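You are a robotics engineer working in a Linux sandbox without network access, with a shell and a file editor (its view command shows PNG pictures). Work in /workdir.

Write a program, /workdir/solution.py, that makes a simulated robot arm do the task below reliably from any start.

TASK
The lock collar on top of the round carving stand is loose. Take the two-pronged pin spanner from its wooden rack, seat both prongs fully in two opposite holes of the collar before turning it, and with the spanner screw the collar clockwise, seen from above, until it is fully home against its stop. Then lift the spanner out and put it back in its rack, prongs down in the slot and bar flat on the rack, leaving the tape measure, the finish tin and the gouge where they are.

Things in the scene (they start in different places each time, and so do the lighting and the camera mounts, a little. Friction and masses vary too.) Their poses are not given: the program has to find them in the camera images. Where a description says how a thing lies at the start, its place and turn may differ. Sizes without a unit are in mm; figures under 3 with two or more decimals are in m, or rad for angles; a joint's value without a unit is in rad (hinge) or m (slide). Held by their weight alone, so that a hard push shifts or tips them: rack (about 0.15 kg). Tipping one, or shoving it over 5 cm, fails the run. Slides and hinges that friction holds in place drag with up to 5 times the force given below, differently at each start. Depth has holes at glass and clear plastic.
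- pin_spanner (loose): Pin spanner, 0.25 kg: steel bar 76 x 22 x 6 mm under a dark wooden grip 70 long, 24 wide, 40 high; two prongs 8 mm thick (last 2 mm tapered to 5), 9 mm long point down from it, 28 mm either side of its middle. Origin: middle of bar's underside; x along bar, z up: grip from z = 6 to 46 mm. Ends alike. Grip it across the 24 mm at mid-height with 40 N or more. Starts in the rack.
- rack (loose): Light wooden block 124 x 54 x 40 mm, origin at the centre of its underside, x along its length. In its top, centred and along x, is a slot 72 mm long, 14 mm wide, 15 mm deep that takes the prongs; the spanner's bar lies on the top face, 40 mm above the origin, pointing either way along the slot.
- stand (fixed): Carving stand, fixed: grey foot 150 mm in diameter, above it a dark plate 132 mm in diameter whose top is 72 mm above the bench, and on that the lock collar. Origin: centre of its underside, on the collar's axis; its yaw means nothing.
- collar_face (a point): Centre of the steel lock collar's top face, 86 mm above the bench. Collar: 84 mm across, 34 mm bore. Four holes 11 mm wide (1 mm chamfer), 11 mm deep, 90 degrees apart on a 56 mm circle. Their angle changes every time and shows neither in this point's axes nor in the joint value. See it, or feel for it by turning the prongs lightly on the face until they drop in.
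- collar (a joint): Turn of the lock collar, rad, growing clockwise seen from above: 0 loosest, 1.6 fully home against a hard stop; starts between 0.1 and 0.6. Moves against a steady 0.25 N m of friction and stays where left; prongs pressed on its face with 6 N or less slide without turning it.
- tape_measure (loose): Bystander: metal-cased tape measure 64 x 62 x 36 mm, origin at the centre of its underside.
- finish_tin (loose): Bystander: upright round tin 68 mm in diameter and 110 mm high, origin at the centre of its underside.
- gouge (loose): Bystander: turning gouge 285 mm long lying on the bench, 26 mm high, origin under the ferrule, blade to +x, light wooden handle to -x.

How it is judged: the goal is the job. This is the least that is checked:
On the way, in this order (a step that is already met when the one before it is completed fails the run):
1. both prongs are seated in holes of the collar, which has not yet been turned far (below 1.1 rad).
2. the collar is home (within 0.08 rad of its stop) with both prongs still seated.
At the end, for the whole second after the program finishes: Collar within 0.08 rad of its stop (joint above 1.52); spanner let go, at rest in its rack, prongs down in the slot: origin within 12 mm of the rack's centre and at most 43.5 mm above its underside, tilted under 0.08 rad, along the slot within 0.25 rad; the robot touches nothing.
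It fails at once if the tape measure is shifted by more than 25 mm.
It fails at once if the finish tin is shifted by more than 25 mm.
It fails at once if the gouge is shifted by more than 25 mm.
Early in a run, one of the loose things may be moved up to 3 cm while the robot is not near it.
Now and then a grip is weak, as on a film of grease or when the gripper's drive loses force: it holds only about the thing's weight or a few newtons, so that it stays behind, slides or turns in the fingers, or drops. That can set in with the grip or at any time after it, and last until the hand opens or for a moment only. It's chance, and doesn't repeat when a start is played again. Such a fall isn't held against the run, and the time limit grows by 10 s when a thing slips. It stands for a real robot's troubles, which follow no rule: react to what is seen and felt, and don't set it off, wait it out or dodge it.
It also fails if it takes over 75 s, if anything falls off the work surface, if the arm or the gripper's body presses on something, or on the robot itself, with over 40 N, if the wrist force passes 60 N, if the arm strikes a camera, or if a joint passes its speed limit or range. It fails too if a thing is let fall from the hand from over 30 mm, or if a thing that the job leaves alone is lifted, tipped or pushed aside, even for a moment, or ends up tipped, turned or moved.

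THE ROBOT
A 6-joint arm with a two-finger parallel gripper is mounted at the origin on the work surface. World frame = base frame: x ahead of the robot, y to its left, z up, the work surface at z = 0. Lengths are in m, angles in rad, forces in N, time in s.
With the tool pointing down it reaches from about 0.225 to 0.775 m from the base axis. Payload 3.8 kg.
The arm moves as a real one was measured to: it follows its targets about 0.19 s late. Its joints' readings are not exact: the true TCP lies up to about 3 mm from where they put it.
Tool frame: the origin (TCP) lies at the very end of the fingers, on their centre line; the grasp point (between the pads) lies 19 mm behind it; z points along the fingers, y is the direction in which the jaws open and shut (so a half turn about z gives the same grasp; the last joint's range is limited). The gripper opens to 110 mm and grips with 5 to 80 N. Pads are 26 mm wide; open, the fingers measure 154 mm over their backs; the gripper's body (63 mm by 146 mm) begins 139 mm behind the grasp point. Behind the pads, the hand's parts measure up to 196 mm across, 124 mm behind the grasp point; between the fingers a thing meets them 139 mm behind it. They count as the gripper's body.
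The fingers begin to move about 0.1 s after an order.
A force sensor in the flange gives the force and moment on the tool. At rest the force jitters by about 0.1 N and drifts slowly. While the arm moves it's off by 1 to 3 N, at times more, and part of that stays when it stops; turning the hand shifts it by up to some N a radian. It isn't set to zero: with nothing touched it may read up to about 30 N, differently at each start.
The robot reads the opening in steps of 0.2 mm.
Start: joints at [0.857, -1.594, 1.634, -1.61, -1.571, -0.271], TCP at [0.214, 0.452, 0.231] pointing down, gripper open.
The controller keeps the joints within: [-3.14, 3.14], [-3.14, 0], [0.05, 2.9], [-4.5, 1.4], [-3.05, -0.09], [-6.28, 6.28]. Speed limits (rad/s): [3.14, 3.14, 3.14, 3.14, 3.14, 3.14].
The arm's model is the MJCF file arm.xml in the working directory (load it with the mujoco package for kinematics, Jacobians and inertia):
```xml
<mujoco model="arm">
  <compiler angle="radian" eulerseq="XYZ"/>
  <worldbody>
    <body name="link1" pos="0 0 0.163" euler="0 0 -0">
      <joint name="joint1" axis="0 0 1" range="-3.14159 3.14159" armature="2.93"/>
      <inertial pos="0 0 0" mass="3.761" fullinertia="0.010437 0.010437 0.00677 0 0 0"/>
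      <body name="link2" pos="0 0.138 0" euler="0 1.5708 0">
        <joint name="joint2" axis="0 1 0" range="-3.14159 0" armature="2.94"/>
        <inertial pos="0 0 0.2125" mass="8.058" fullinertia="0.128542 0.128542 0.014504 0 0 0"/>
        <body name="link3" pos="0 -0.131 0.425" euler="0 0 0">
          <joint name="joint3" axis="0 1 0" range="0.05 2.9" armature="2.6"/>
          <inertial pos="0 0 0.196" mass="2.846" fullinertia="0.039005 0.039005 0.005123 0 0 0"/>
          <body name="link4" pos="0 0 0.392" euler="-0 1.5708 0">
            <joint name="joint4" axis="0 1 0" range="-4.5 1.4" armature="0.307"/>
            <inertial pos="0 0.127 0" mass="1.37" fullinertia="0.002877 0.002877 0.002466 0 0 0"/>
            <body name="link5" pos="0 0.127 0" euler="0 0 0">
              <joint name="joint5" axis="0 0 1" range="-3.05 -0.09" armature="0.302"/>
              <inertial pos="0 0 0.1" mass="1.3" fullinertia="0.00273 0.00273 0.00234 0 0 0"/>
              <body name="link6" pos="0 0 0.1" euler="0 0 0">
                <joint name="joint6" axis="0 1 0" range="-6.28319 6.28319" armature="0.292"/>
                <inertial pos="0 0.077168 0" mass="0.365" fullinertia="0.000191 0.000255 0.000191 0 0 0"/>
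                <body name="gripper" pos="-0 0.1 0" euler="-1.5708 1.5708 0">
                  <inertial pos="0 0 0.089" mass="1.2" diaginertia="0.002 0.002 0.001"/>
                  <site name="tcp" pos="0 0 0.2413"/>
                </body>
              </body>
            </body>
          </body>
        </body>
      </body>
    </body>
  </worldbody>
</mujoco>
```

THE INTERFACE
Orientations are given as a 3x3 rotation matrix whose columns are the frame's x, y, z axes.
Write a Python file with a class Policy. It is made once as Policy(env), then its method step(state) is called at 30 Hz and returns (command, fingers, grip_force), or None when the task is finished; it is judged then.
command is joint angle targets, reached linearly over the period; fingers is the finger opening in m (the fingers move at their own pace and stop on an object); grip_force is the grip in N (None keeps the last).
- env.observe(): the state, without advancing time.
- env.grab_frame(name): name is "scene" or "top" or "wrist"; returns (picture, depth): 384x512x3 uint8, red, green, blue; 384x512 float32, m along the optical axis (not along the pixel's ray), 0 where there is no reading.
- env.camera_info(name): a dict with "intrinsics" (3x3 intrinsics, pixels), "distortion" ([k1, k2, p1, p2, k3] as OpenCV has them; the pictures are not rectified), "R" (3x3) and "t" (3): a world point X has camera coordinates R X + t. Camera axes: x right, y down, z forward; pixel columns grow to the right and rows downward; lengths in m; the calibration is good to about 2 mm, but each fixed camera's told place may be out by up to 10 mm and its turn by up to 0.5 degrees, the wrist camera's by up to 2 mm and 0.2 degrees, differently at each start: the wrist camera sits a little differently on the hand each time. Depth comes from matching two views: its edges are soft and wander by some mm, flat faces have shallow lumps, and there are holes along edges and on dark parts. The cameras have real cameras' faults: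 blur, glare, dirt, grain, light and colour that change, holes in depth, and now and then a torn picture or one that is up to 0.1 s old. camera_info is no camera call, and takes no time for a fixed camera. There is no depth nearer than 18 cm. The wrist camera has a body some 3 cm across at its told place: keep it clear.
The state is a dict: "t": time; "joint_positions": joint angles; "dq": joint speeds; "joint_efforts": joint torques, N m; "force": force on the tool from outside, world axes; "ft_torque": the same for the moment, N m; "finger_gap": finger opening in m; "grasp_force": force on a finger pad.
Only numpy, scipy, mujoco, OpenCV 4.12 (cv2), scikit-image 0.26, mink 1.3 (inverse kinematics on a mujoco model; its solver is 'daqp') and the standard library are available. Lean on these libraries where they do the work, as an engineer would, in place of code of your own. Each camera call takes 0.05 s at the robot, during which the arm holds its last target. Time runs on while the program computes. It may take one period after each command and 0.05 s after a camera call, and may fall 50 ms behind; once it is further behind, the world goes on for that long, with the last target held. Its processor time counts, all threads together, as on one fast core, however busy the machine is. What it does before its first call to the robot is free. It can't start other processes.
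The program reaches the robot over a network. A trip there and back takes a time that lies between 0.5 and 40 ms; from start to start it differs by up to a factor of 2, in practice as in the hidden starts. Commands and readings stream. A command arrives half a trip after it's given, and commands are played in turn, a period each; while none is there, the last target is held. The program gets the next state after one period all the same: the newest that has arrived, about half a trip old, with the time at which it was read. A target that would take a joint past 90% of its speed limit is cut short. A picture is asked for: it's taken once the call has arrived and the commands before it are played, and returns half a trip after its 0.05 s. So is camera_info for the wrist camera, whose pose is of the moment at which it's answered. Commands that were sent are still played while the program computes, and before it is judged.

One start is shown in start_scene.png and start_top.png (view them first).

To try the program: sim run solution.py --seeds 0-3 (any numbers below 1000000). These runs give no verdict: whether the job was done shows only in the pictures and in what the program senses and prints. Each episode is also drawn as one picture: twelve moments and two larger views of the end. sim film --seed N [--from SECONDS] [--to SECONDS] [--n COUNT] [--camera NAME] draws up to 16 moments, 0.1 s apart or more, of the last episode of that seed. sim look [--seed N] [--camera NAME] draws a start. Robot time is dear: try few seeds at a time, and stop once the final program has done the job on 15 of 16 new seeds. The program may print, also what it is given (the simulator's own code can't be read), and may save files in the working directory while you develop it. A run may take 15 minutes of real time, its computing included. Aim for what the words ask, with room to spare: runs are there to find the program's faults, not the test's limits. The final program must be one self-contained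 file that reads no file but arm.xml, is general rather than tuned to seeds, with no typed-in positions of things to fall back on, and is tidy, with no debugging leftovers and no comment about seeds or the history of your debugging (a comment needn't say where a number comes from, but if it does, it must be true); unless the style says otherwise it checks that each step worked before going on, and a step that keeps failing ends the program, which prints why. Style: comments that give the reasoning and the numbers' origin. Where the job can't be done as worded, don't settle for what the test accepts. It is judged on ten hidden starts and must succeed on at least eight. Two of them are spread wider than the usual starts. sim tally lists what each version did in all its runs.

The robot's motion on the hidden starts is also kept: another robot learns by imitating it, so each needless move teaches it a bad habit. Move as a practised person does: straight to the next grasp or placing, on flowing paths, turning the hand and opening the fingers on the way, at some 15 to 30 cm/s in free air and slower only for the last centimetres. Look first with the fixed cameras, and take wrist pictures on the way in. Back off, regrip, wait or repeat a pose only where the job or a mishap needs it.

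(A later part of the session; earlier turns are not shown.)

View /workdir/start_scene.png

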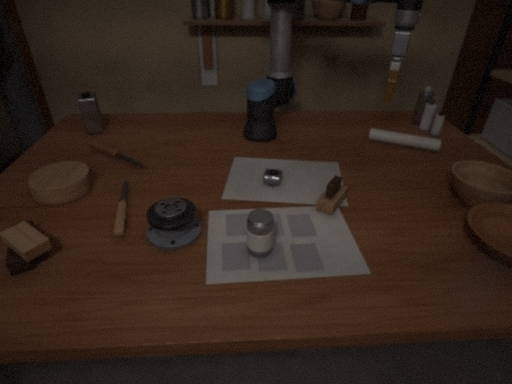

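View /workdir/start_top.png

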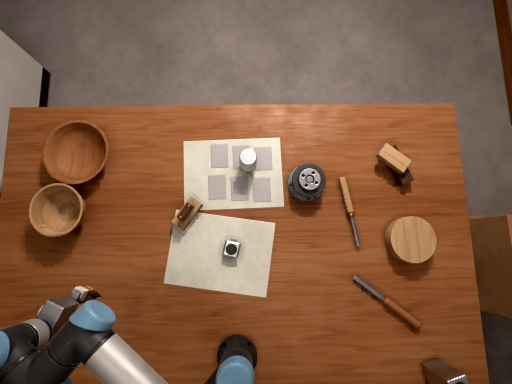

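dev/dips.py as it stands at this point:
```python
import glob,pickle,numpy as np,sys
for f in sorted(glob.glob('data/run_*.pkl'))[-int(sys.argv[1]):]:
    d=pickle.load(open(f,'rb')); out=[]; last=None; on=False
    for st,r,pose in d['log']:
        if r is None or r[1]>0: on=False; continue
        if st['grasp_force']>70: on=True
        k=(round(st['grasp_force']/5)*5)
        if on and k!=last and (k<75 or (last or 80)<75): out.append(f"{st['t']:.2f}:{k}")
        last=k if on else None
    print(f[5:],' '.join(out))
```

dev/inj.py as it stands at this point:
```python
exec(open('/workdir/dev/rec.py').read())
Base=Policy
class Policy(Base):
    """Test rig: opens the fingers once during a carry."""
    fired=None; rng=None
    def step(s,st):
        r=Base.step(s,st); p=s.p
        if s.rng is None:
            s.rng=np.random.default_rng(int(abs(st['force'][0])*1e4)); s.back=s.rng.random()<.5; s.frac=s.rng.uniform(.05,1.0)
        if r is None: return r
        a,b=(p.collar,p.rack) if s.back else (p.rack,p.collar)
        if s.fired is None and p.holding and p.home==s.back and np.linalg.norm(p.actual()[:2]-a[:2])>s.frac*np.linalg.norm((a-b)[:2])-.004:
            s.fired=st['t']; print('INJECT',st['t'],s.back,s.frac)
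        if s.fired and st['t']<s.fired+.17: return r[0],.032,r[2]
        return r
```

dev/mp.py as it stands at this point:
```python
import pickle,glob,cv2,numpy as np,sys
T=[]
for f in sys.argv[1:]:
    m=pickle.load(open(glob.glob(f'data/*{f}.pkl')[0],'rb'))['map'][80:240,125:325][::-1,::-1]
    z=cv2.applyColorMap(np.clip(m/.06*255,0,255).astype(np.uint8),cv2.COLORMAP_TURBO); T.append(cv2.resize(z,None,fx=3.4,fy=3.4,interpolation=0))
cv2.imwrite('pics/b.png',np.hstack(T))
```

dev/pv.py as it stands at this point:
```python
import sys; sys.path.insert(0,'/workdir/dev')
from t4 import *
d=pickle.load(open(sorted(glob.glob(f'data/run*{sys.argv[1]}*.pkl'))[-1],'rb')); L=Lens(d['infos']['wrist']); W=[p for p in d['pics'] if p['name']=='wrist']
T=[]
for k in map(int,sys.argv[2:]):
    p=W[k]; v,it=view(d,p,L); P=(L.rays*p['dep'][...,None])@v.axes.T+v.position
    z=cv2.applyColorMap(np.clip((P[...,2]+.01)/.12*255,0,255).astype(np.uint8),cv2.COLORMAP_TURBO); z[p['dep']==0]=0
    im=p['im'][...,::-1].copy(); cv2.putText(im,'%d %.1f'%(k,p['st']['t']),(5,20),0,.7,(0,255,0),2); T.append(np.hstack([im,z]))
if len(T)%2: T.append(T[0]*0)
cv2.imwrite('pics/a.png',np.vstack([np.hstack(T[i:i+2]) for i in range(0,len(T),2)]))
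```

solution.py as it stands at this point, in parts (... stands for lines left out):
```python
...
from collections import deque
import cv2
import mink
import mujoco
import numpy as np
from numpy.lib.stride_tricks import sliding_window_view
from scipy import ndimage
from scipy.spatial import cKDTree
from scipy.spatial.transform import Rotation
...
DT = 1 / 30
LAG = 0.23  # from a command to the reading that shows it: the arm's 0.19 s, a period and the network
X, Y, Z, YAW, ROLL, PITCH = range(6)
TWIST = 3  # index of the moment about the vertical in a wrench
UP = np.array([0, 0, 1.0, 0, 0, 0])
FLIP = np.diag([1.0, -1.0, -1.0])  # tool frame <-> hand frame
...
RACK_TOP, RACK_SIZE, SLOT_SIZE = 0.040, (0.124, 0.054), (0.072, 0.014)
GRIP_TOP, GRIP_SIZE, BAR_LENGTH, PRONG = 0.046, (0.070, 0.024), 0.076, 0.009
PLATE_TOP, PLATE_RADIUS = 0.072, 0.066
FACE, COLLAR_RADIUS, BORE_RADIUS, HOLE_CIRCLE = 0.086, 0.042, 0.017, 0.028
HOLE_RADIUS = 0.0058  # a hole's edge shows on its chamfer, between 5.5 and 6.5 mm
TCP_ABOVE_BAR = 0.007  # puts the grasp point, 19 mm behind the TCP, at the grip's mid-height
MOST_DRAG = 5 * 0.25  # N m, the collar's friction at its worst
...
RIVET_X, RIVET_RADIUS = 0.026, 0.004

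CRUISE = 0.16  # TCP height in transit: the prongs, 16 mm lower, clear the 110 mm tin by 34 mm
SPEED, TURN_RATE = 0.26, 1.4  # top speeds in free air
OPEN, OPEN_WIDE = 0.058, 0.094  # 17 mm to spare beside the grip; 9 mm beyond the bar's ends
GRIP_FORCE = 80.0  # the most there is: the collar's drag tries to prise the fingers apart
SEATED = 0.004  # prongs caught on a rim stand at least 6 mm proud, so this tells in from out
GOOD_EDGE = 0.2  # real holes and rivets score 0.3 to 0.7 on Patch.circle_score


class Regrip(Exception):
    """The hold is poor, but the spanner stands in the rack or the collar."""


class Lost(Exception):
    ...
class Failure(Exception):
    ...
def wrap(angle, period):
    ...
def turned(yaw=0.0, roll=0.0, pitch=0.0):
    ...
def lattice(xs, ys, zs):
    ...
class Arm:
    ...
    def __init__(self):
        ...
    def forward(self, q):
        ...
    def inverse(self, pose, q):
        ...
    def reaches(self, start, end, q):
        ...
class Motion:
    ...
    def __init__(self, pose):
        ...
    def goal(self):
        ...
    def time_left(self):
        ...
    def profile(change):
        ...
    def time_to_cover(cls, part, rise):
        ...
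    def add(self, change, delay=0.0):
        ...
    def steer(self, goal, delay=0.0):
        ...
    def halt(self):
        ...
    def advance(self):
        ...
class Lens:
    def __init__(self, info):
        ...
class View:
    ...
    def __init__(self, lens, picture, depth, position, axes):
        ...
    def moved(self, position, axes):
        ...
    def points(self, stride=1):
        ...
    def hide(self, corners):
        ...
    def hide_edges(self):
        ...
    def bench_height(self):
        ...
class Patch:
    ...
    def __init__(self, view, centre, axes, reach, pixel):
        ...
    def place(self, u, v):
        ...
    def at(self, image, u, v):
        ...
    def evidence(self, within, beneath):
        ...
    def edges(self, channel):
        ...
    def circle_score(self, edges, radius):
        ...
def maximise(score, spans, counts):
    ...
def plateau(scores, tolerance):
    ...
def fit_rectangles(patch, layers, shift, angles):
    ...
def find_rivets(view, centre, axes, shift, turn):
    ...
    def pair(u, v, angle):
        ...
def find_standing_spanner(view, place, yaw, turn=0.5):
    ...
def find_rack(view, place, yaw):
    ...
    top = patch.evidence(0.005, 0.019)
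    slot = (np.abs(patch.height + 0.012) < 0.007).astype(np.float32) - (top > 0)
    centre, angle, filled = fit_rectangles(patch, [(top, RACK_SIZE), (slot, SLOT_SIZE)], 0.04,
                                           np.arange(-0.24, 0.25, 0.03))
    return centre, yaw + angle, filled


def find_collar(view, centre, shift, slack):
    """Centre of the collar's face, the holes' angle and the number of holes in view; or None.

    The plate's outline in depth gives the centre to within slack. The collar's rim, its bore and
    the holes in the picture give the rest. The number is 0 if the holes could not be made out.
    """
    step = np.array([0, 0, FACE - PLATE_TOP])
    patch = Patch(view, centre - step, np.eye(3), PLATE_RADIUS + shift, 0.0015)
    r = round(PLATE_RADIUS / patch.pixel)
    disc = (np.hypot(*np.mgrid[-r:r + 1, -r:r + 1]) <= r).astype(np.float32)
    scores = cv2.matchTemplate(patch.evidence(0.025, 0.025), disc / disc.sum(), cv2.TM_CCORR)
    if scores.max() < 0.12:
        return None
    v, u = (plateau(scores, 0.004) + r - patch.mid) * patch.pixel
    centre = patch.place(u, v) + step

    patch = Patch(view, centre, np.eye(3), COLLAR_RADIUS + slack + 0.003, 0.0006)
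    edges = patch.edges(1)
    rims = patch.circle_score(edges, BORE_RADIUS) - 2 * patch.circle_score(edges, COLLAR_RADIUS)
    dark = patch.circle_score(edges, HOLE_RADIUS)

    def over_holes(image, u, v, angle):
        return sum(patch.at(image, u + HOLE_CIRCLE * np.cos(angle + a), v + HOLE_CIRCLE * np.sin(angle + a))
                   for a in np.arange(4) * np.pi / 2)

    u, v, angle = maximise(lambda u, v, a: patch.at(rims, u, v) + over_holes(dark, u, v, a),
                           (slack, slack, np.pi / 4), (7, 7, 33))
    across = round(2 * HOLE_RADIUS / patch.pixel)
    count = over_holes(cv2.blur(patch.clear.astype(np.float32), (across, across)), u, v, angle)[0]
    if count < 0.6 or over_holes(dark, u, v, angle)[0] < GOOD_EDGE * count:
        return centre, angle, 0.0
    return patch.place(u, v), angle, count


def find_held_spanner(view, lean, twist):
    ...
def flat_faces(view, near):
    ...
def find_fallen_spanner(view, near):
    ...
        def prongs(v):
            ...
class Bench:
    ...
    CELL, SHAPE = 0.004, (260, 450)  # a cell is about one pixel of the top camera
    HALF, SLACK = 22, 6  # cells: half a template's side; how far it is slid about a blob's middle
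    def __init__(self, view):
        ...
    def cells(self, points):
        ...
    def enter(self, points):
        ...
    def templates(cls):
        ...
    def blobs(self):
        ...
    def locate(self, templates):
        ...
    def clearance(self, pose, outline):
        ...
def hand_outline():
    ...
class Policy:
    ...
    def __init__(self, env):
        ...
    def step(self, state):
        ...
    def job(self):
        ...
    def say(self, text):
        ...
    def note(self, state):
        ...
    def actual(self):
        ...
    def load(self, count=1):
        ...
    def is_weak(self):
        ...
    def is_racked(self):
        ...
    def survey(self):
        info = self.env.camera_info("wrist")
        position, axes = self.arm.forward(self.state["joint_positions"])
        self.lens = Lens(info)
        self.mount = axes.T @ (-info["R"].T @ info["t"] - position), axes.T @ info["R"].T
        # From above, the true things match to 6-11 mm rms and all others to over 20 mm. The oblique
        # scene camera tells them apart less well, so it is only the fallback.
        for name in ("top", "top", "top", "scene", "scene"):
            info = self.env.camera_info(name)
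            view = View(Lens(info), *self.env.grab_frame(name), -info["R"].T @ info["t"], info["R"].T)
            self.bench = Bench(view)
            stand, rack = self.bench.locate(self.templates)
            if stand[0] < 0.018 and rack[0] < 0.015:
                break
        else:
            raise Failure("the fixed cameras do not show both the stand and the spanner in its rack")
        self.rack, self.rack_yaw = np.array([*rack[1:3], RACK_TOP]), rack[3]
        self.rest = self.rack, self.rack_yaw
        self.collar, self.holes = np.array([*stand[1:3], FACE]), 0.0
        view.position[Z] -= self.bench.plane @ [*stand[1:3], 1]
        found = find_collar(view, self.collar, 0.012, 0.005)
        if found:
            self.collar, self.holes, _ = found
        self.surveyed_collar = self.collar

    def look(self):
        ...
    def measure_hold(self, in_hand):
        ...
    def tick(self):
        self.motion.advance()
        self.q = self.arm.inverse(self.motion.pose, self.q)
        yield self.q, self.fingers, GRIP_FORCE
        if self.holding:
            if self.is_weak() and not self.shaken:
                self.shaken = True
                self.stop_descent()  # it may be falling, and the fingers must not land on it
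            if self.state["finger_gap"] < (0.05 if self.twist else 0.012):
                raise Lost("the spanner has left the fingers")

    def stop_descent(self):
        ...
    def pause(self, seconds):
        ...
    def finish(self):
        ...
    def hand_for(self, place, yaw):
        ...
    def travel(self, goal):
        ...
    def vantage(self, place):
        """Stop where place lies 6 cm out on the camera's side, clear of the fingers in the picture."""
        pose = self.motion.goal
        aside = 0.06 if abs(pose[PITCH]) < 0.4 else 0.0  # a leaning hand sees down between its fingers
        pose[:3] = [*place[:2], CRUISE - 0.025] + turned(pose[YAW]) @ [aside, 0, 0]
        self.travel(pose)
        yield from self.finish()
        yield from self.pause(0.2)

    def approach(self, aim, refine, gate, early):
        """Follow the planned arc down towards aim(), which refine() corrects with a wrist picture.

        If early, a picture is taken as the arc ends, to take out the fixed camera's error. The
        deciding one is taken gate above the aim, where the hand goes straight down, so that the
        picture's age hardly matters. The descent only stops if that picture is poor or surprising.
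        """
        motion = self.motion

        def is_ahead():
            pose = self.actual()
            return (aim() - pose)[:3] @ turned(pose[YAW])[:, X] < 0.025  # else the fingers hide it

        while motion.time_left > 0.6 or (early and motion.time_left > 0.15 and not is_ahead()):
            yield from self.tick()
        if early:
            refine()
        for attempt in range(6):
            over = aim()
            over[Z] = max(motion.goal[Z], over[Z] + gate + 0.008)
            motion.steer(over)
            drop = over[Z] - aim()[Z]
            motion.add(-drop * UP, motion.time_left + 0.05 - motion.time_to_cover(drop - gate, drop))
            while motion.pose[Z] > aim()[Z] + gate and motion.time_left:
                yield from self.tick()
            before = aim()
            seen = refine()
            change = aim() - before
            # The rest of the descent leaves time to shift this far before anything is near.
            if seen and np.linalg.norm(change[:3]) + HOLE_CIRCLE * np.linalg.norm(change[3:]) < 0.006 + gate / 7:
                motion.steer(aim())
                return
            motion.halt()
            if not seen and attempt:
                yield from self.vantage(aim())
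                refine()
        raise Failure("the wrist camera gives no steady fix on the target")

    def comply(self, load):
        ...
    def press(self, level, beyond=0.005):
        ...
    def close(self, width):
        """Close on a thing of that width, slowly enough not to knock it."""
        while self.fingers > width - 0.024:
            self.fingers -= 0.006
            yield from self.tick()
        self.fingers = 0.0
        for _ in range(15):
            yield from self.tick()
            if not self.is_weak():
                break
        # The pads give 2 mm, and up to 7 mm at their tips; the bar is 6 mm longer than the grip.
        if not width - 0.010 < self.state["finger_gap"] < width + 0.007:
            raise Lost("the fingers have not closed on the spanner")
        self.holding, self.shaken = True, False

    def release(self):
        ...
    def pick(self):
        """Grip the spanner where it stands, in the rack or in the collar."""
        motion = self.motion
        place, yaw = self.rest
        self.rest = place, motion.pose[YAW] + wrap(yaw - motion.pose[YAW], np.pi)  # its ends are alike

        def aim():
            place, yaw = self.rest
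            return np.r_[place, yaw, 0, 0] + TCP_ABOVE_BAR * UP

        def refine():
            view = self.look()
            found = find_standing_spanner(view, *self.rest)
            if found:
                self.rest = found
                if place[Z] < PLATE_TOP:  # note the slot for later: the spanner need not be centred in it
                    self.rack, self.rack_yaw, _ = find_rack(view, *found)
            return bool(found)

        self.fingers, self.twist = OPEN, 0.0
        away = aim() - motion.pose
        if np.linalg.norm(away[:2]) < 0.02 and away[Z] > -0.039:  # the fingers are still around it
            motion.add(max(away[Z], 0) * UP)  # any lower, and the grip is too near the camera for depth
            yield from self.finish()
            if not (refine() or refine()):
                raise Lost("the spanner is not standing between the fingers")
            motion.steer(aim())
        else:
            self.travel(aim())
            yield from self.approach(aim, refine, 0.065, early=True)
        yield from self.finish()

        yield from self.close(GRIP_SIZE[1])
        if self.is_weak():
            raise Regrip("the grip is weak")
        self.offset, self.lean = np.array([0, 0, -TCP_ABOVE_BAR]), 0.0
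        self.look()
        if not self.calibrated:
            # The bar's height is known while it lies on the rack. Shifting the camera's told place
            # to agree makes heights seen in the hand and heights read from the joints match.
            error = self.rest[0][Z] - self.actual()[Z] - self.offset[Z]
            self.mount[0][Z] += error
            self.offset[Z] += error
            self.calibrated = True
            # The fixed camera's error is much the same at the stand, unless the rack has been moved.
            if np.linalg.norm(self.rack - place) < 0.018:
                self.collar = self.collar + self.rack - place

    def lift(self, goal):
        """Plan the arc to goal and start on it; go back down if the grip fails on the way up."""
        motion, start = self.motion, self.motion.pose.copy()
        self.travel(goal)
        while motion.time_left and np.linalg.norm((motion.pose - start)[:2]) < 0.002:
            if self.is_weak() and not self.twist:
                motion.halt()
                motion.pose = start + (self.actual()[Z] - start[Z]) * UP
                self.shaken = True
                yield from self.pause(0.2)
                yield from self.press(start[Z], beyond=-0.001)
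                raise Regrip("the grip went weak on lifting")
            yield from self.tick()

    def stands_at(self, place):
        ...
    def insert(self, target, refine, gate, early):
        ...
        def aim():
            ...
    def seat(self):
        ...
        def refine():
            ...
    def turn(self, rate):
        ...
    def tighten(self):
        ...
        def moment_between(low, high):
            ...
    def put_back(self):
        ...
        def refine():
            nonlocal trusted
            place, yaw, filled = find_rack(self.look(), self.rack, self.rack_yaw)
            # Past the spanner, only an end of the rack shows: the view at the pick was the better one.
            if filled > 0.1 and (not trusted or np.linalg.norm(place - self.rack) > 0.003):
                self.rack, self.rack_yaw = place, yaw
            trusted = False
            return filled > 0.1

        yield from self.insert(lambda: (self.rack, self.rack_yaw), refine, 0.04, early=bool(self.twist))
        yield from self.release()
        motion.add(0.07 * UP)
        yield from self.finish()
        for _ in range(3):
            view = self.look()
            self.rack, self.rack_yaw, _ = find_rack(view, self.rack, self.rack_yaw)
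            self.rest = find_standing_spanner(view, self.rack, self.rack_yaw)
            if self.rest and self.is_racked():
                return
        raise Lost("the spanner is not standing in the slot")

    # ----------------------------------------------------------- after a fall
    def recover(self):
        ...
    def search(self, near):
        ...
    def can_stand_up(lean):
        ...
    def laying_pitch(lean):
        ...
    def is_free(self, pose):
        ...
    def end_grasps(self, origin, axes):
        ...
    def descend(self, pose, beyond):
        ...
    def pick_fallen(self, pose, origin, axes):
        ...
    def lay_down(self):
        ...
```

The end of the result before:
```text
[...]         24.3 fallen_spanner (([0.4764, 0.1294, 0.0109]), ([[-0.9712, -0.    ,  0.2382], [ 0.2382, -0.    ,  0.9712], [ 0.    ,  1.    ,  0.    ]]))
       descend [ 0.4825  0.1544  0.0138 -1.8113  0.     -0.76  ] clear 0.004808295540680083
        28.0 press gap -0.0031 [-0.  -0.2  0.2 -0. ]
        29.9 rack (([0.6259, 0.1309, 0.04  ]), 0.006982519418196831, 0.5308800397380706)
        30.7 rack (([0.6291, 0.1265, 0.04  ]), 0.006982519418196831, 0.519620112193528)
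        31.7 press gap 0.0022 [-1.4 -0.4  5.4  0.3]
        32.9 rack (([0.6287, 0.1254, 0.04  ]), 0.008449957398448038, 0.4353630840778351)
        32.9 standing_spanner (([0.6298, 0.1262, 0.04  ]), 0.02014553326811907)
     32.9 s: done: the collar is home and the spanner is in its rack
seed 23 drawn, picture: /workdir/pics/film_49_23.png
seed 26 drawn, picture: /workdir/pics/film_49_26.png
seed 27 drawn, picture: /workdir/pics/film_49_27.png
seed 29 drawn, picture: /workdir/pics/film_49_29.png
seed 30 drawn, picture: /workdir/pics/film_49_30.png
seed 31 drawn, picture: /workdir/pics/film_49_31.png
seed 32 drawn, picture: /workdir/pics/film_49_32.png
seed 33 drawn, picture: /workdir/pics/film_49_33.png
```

```bash
cd /workdir; python - <<'E'
s=open('solution.py').read()
def rep(a,b):
    global s
    assert s.count(a)==1,(s.count(a),a); s=s.replace(a,b)
rep("""        self.rest = place, motion.pose[YAW] + wrap(yaw - motion.pose[YAW], np.pi)  # its ends are alike
""","""        swing = wrap(yaw - motion.pose[YAW], np.pi)  # its ends are alike
        away = place + [0, 0, TCP_ABOVE_BAR] - motion.pose[:3]
        around = np.linalg.norm(away[:2]) < 0.02 and away[Z] > -0.039  # the fingers are still around it
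        if not around and self.q[5] - swing > 2.6:  # recoveries wind the last joint up: leave it room to turn
            swing += np.pi
        self.rest = place, motion.pose[YAW] + swing
""")
rep("""        away = aim() - motion.pose
        if np.linalg.norm(away[:2]) < 0.02 and away[Z] > -0.039:  # the fingers are still around it
""","""        if around:
""")
open('solution.py','w').write(s)
E
cat > dev/bias.py <<'E'
exec(open('/workdir/dev/rec.py').read())
Base=Policy
class Policy(Base):
    """Test rig: biases the collar estimate until the first miss."""
    def __init__(s,env):
        Base.__init__(s,env); f=S['find_collar']; k=int(abs(env.observe()['force'][0])*1e4); s.missed=False
        b=[np.array([.002,.002,0]),np.array([-.005,.004,0])][k%2]; print('BIAS',b)
        say=s.p.say
        def say2(t): s.missed=True; say(t)
        s.p.say=say2
        def g(*a):
            r=f(*a); return r if r is None or s.missed else (r[0]+b,r[1],r[2])
        S['find_collar']=g
E
sim run dev/bias.py --seeds 1,2,3 2>&1 | grep -vE "standing|held_sp|rack \(" | cut -c1-200
cat > dev/sp.py <<'E'
import sys; sys.path.insert(0,'/workdir')
from solution import *
import glob,pickle
arm=Arm(); T=[]
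for f in sys.argv[1:]:
    d=pickle.load(open(glob.glob(f'data/*{f}.pkl')[0],'rb')); im=np.full((330,1800,3),255,np.uint8)
    t=np.array([s['t'] for s,_,_ in d['log']]); P=np.array([arm.forward(s['joint_positions'])[0] for s,_,_ in d['log']])
    v=np.array([np.linalg.norm(arm.forward(s['joint_positions']+s['dq']*1e-3)[0]-p)*1e3 for (s,_,_),p in zip(d['log'],P)])
    w=np.array([abs(s['dq'][5]-s['dq'][0]) for s,_,_ in d['log']]); g=np.array([s['finger_gap'] for s,_,_ in d['log']])
    for y in (0,.1,.2,.3): cv2.line(im,(0,int(320-y*1000)),(1800,int(320-y*1000)),(200,200,200))
    for k in range(20): cv2.putText(im,str(k),(k*100,12),0,.4,0)
    for y,c in ((v,(0,0,255)),(P[:,2],(255,0,0)),(w/10,(0,160,0)),(g,(0,0,0))): cv2.polylines(im,[np.c_[t*100,320-y*1000].astype(np.int32)],False,c)
    T.append(im)
cv2.imwrite('pics/a.png',np.vstack(T))
E
python dev/sp.py 219576_479 219575_778 219575_488
```

View /workdir/pics/a.png

```text
seed 1: ran (15.66 s, 0.05 s of it while the program computed)
  peaks (forces smoothed over 0.04 s; joint_speed as a share of its limit): {'wrist_N': 10.15, 'joint_speed': 0.29}
  printed:
    BIAS [0.002 0.002 0.   ]
    LOG run_220325_724
         0.0 collar (([ 0.5554, -0.0655,  0.086 ]), 0.41451569734865323, 4.0)
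         4.7 collar (([ 0.5769, -0.0901,  0.086 ]), 0.45814892864851153, 4.0)
         5.5 collar (([ 0.5643, -0.0756,  0.086 ]), 0.41996985126113556, 0.6081086)
         7.2 press gap -0.0001 [-3.3 -2.   6.7 -0. ]
      9.6 s: the collar is home after 1.23 rad of the hand, with 2.3 N m
        13.2 press gap -0.0000 [-1.5 -0.4  7.6  0. ]
     14.3 s: done: the collar is home and the spanner is in its rack
seed 2: ran (20.73 s, 0.06 s of it while the program computed)
  peaks (forces smoothed over 0.04 s; joint_speed as a share of its limit): {'wrist_N': 18.85, 'joint_speed': 0.34}
  printed:
    BIAS [-0.005  0.004  0.   ]
    LOG run_220325_929
         0.0 collar (([0.5736, 0.1286, 0.086 ]), 0.04363323129985829, 4.0)
         6.3 collar (([0.5661, 0.1312, 0.086 ]), 0.07635815477475191, 4.0)
         7.1 collar (([0.5676, 0.131 , 0.086 ]), 0.08726646259971646, 0.99214965)
         9.1 press gap 0.0087 [ 1.6 -0.2 10.2 -0. ]
      9.2 s: the prongs did not go in; looking again
        10.6 collar (([0.568 , 0.1305, 0.086 ]), 0.06544984694978741, 3.4830415)
        11.5 collar (([0.5676, 0.1308, 0.086 ]), 0.06544984694978741, 1.841505)
        12.7 press gap -0.0000 [-0.9 -0.1  5.8  0. ]
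     15.1 s: the collar is home after 1.24 rad of the hand, with 1.8 N m
        18.3 press gap -0.0000 [-0.9  0.8  6.  -0. ]
     19.4 s: done: the collar is home and the spanner is in its rack
seed 3: ran (20.22 s)
  peaks (forces smoothed over 0.04 s; joint_speed as a share of its limit): {'wrist_N': 19.23, 'joint_speed': 0.54}
  printed:
    BIAS [-0.005  0.004  0.   ]
    LOG run_220326_157
         0.0 collar (([ 0.4425, -0.1509,  0.086 ]), 0.47451139038595846, 4.0)
         5.1 collar (([ 0.4448, -0.143 ,  0.086 ]), 0.5072363138608521, 4.0)
         5.9 collar (([ 0.4418, -0.1431,  0.086 ]), 0.5181446216858165, 1.5910187)
         8.0 press gap 0.0084 [ 1.3 -0.8 12.2  0. ]
      8.1 s: the prongs did not go in; looking again
         9.4 collar (([ 0.4429, -0.1438,  0.086 ]), 0.49632800603588756, 3.747747)
        10.3 collar (([ 0.4422, -0.1429,  0.086 ]), 0.5072363138608521, 1.8806458)
        11.5 press gap -0.0001 [-1.2  0.6  6.2  0. ]
     14.2 s: the collar is home after 1.29 rad of the hand, with 2.1 N m
        17.8 press gap -0.0001 [-1.4 -0.2  6.1  0. ]
     18.9 s: done: the collar is home and the spanner is in its rack
seed 1 drawn, picture: /workdir/pics/film_52_1.png
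seed 2 drawn, picture: /workdir/pics/film_52_2.png
seed 3 drawn, picture: /workdir/pics/film_52_3.png
3 run
```

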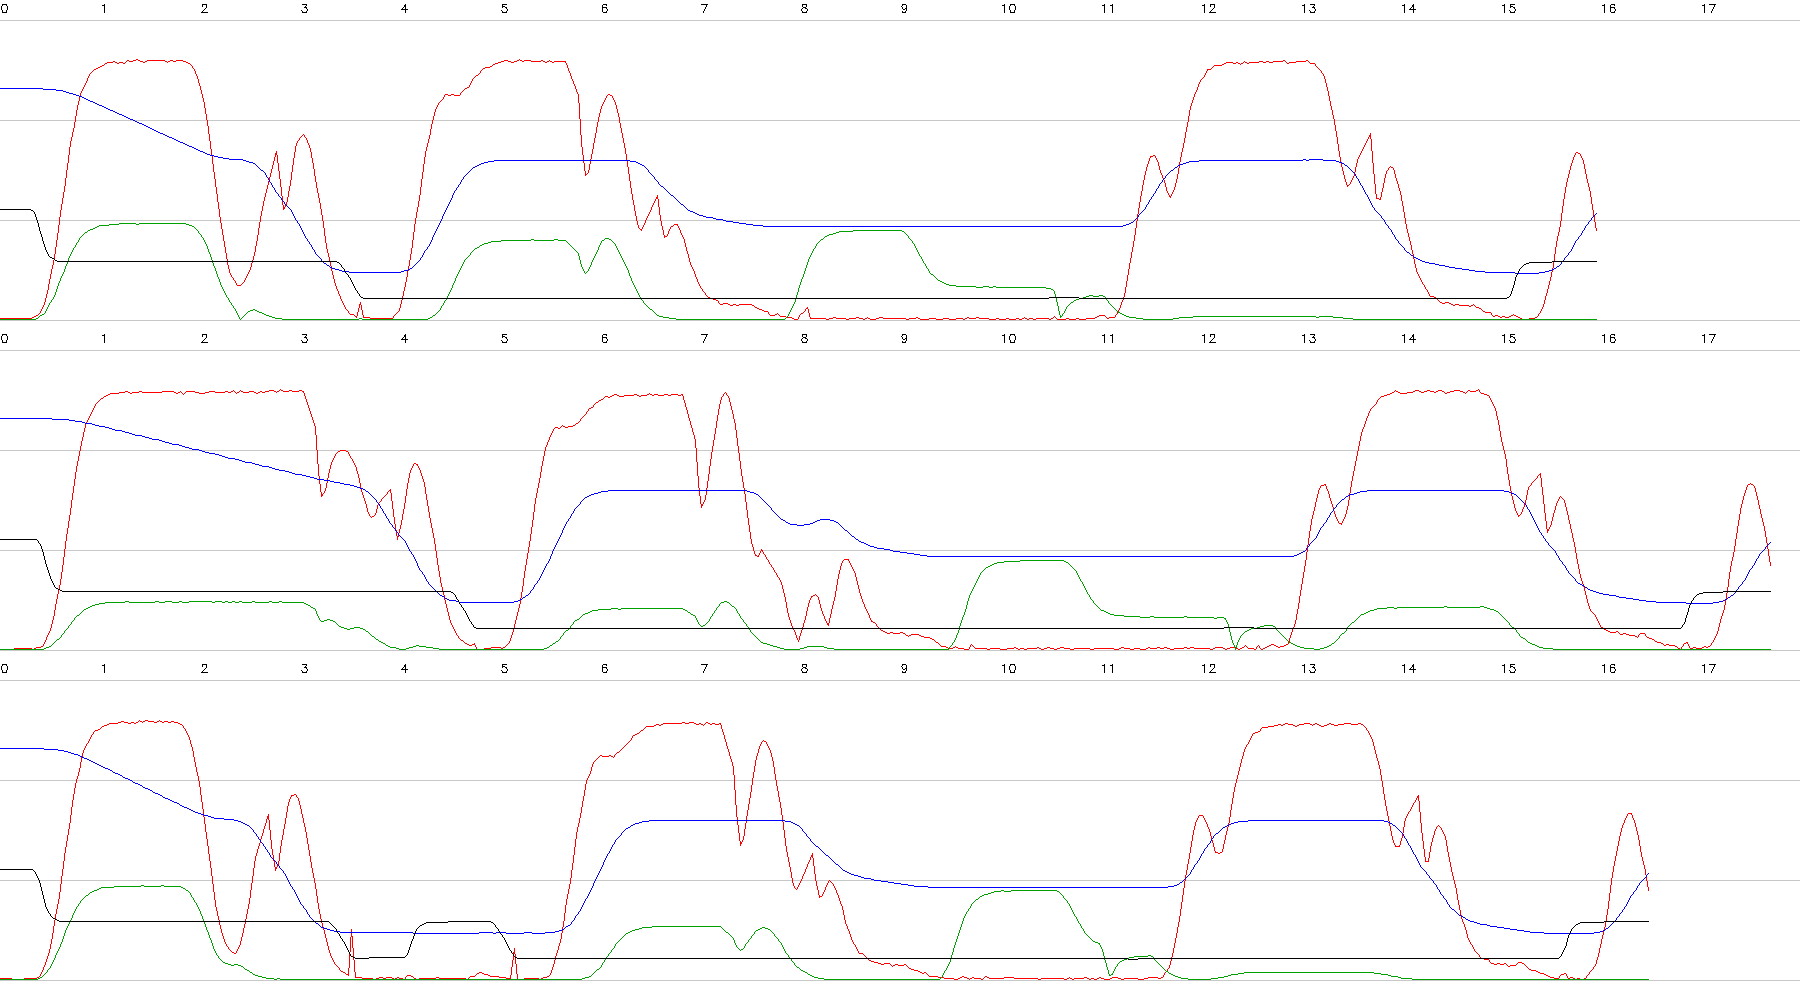

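```bash
cd /workdir; python - <<'E'
s=open('solution.py').read()
def rep(a,b):
    global s
    assert s.count(a)==1,(s.count(a),a); s=s.replace(a,b)
rep("motion.time_left > 0.15 and not is_ahead()","motion.time_left > 0.3 and not is_ahead()")
rep("""            over[Z] = max(motion.goal[Z], over[Z] + gate + 0.008)
            motion.steer(over)
            drop = over[Z] - aim()[Z]
            motion.add(-drop * UP, motion.time_left + 0.05 - motion.time_to_cover(drop - gate, drop))
            while motion.pose[Z] > aim()[Z] + gate and motion.time_left:
                yield from self.tick()
""","""            over[Z] = max(motion.goal[Z], over[Z] + gate - 0.008)
            motion.steer(over)
            # Time the descent to pass the gate just as the sideways travel ends.
            sideways, drop = motion.time_left, over[Z] - aim()[Z]
            motion.add(-drop * UP, sideways + 0.05 - motion.time_to_cover(drop - gate, drop))
            yield from self.pause(sideways)
            while motion.pose[Z] > aim()[Z] + gate and motion.time_left:
                yield from self.tick()
""")
rep("""                self.shaken = True
                yield from self.pause(0.2)""","""                yield from self.pause(0.2)""")
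rep("for _ in range(15):","for _ in range(9):  # the fingers trail their order by 0.1 to 0.2 s")
rep("""            self.rack, self.rack_yaw, _ = find_rack(view, self.rack, self.rack_yaw)
            self.rest = find_standing_spanner(view, self.rack, self.rack_yaw)
            if self.rest and self.is_racked():
                return
""","""            self.rest = find_standing_spanner(view, self.rack, self.rack_yaw)
            if self.rest:
                self.rack, self.rack_yaw, _ = find_rack(view, self.rack, self.rack_yaw)
                if self.is_racked():
                    return
""")
rep("# real holes and rivets score 0.3 to 0.7 on Patch.circle_score","# real holes and rivets mostly score 0.3 to 0.7 on Patch.circle_score")
open('solution.py','w').write(s)
E
python -m pyflakes solution.py 2>&1 | head -3; sim run dev/rec.py --seeds 40-51 > logs/d.txt 2>&1; grep -E "^seed.*: |LOG|peaks| s: |Error|None|press" logs/d.txt | cut -c1-150; python dev/dips.py 12
```

```text
seed 40: ran (16.93 s, 0.13 s of it while the program computed)
  peaks (forces smoothed over 0.04 s; joint_speed as a share of its limit): {'wrist_N': 7.88, 'joint_speed': 0.48}
    LOG run_220432_661
         5.8 collar None
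         7.5 press gap 0.0000 [-0.3  0.5  6.1  0. ]
     10.9 s: the collar is home after 1.57 rad of the hand, with 2.2 N m
        14.5 press gap 0.0001 [-1.5  0.4  6.  -0. ]
     15.6 s: done: the collar is home and the spanner is in its rack
seed 41: ran (16.4 s, 0.18 s of it while the program computed)
  peaks (forces smoothed over 0.04 s; joint_speed as a share of its limit): {'wrist_N': 4.92, 'joint_speed': 0.52}
    LOG run_220432_394
         7.8 press gap -0.0000 [-0.7 -0.1  4.3  0. ]
     10.7 s: the collar is home after 1.38 rad of the hand, with 2.3 N m
        13.9 press gap -0.0000 [-1.3  0.8  5.2  0. ]
     15.0 s: done: the collar is home and the spanner is in its rack
seed 42: ran (16.11 s, 0.12 s of it while the program computed)
  peaks (forces smoothed over 0.04 s; joint_speed as a share of its limit): {'wrist_N': 7.61, 'joint_speed': 0.4}
    LOG run_220432_775
         8.2 press gap -0.0000 [-1.   0.   6.4  0. ]
     10.4 s: the collar is home after 1.17 rad of the hand, with 2.0 N m
        13.7 press gap 0.0002 [-1.4 -0.1  5.5  0. ]
     14.8 s: done: the collar is home and the spanner is in its rack
seed 43: ran (17.86 s, 0.17 s of it while the program computed)
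  peaks (forces smoothed over 0.04 s; joint_speed as a share of its limit): {'wrist_N': 5.65, 'joint_speed': 0.34}
    LOG run_220432_558
         8.8 press gap -0.0000 [-1.3  0.4  4.2  0. ]
     11.8 s: the collar is home after 1.45 rad of the hand, with 2.0 N m
        15.4 press gap -0.0000 [-1.2  0.7  5.2  0. ]
     16.5 s: done: the collar is home and the spanner is in its rack
seed 44: ran (16.52 s, 0.09 s of it while the program computed)
  peaks (forces smoothed over 0.04 s; joint_speed as a share of its limit): {'wrist_N': 11.54, 'joint_speed': 0.32}
    LOG run_220473_361
         4.4 press gap 0.0003 [ 0.1  0.  -0.6  0. ]
      4.4 s: the grip went weak on lifting; taking a new hold
         8.8 press gap -0.0003 [-1.1  0.3  4.9  0. ]
     11.2 s: the collar is home after 1.16 rad of the hand, with 2.5 N m
        14.1 press gap -0.0002 [-1.8  0.6  8.3  0. ]
     15.2 s: done: the collar is home and the spanner is in its rack
seed 45: ran (16.77 s, 0.06 s of it while the program computed)
  peaks (forces smoothed over 0.04 s; joint_speed as a share of its limit): {'wrist_N': 8.21, 'joint_speed': 0.36}
    LOG run_220474_566
         7.7 press gap -0.0000 [-0.6  0.2  6.   0. ]
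     10.3 s: the collar is home after 1.30 rad of the hand, with 2.0 N m
        14.3 press gap 0.0002 [-0.4  0.7  4.2 -0. ]
     15.5 s: done: the collar is home and the spanner is in its rack
seed 46: ran (17.77 s, 0.07 s of it while the program computed)
  peaks (forces smoothed over 0.04 s; joint_speed as a share of its limit): {'wrist_N': 6.98, 'joint_speed': 0.45}
    LOG run_220478_368
         8.8 press gap -0.0001 [-0.4 -2.6  5.  -0.1]
     12.2 s: the collar is home after 1.57 rad of the hand, with 2.0 N m
        15.3 press gap -0.0000 [-0.7  0.7  5.5  0. ]
     16.4 s: done: the collar is home and the spanner is in its rack
seed 47: ran (16.3 s)
  peaks (forces smoothed over 0.04 s; joint_speed as a share of its limit): {'wrist_N': 7.12, 'joint_speed': 0.28}
    LOG run_220480_145
         8.0 press gap -0.0002 [-0.9 -0.1  4.2  0. ]
     10.3 s: the collar is home after 1.18 rad of the hand, with 2.2 N m
        13.9 press gap 0.0001 [-2.2  0.8  8.7  0. ]
     15.0 s: done: the collar is home and the spanner is in its rack
seed 48: ran (17.96 s)
  peaks (forces smoothed over 0.04 s; joint_speed as a share of its limit): {'wrist_N': 8.93, 'joint_speed': 0.34}
    LOG run_220515_328
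         8.6 press gap -0.0002 [-0.6 -0.4  4.9 -0. ]
     11.5 s: the collar is home after 1.39 rad of the hand, with 1.9 N m
        15.5 press gap 0.0000 [-1.6  0.6  5.9  0. ]
     16.6 s: done: the collar is home and the spanner is in its rack
seed 49: ran (18.67 s, 0.06 s of it while the program computed)
  peaks (forces smoothed over 0.04 s; joint_speed as a share of its limit): {'wrist_N': 6.04, 'joint_speed': 0.28}
    LOG run_220518_551
         3.7 standing_spanner None
         9.5 press gap -0.0002 [-1.3 -0.3  5.4  0. ]
     12.0 s: the collar is home after 1.23 rad of the hand, with 2.3 N m
        16.2 press gap -0.0001 [-1.1  0.8  5.1  0. ]
     17.4 s: done: the collar is home and the spanner is in its rack
seed 50: ran (16.91 s)
  peaks (forces smoothed over 0.04 s; joint_speed as a share of its limit): {'wrist_N': 12.23, 'joint_speed': 0.41}
    LOG run_220522_338
         7.7 press gap -0.0002 [-1.3  0.2  4.9  0. ]
     11.0 s: the collar is home after 1.52 rad of the hand, with 1.5 N m
        14.5 press gap 0.0000 [-1.6  0.5  9.6  0. ]
     15.6 s: done: the collar is home and the spanner is in its rack
seed 51: ran (16.47 s, 0.11 s of it while the program computed)
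  peaks (forces smoothed over 0.04 s; joint_speed as a share of its limit): {'wrist_N': 7.72, 'joint_speed': 0.28}
    LOG run_220526_136
         7.8 press gap -0.0001 [-1.3 -0.2  5.6  0. ]
     10.0 s: the collar is home after 1.18 rad of the hand, with 1.9 N m
        14.0 press gap 0.0000 [-1.2 -0.3  5.4  0. ]
     15.2 s: done: the collar is home and the spanner is in its rack
seed 40 drawn, picture: /workdir/pics/film_64_40.png
seed 41 drawn, picture: /workdir/pics/film_64_41.png
seed 42 drawn, picture: /workdir/pics/film_64_42.png
seed 43 drawn, picture: /workdir/pics/film_64_43.png
seed 44 drawn, picture: /workdir/pics/film_64_44.png
seed 45 drawn, picture: /workdir/pics/film_64_45.png
seed 46 drawn, picture: /workdir/pics/film_64_46.png
seed 47 drawn, picture: /workdir/pics/film_64_47.png
seed 48 drawn, picture: /workdir/pics/film_64_48.png
seed 49 drawn, picture: /workdir/pics/film_64_49.png
seed 50 drawn, picture: /workdir/pics/film_64_50.png
seed 51 drawn, picture: /workdir/pics/film_64_51.png
run_220432_394.pkl 
run_220432_558.pkl 
run_220432_661.pkl 
run_220432_775.pkl 
run_220473_361.pkl 4.24:55 4.28:50
run_220474_566.pkl 11.87:60 11.90:25 11.93:15 12.00:80
run_220478_368.pkl 
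run_220480_145.pkl 
run_220515_328.pkl 
run_220518_551.pkl 
run_220522_338.pkl 
run_220526_136.pkl
```

```bash
cd /workdir; cat > dev/un.py <<'E'
import sys; sys.path.insert(0,'/workdir')
from solution import *
import glob,pickle
arm=Arm(); im=np.full((900,1600,3),255,np.uint8)
for n,f in enumerate(sorted(glob.glob('data/run_*.pkl'))[-12:]):
    L=pickle.load(open(f,'rb'))['log']; F=[arm.forward(s['joint_positions']) for s,_,_ in L]
    yaw=np.unwrap([np.arctan2(R[1,0],R[0,0]) for _,R in F]); z=np.array([p[2] for p,_ in F]); tz=np.array([s['ft_torque'][2] for s,_,_ in L])
    k=tz.argmax(); a=k
    while z[a]<.10: a-=1
    b=k
    while z[b]<.112: b+=1
    back=yaw[b]-yaw[a:b].min(); print(f[-14:],'peak over free %.2f  most reverse %.2f  backed off %.3f'%(tz[k]-tz[b],tz[k:b].min()-tz[b],back))
    ox,oy=(n%4)*400+20,(n//4)*300+250
    cv2.line(im,(ox,oy),(ox+360,oy),(200,200,200)); cv2.polylines(im,[np.c_[ox+(yaw[a]-yaw[a:b])*210,oy-(tz[a:b]-tz[a])*80].astype(np.int32)],False,(0,0,200))
cv2.imwrite('pics/a.png',im)
E
python dev/un.py; grep -A8 "LOG run_220518_551" logs/d.txt; python dev/pv.py 220518_551 0 1; cp pics/a.png pics/b.png; python dev/un.py >/dev/null
```

View /workdir/pics/a.png

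View /workdir/pics/b.png

View /workdir/pics/film_64_50.png

```text
220432_394.pkl peak over free 2.27  most reverse -0.02  backed off 0.109
220432_558.pkl peak over free 1.98  most reverse -0.04  backed off 0.100
220432_661.pkl peak over free 2.24  most reverse -0.04  backed off 0.108
220432_775.pkl peak over free 1.87  most reverse -0.02  backed off 0.100
220473_361.pkl peak over free 2.34  most reverse -0.02  backed off 0.149
220474_566.pkl peak over free 1.76  most reverse -0.00  backed off 0.091
220478_368.pkl peak over free 2.03  most reverse -0.02  backed off 0.101
220480_145.pkl peak over free 2.05  most reverse -0.02  backed off 0.100
220515_328.pkl peak over free 1.91  most reverse -0.02  backed off 0.100
220518_551.pkl peak over free 2.07  most reverse -0.02  backed off 0.109
220522_338.pkl peak over free 1.77  most reverse -0.02  backed off 0.092
220526_136.pkl peak over free 2.04  most reverse -0.04  backed off 0.100
    LOG run_220518_551
         0.0 collar (([0.6098, 0.183 , 0.086 ]), -0.5890486225480862, 4.0)
         3.7 standing_spanner None
         4.2 standing_spanner (([ 0.5954, -0.3233,  0.04  ]), -2.4365046313872982)
         4.2 rack (([ 0.5968, -0.3212,  0.04  ]), -2.4300714826327297, 0.44056593754919626)
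         5.2 held_spanner (([0.    , 0.0016, 0.0358]), 0.0004975677556693623, 0.24413802)
         7.6 held_spanner (([-0.0001,  0.002 ,  0.0388]), 0.0003826911348757133, 0.29307127)
         7.6 collar (([0.6072, 0.1875, 0.086 ]), -0.5672320068981571, 4.0)
         8.4 held_spanner (([-0.0002,  0.0018,  0.0387]), -0.0036521890252023586, 0.24964711)
```

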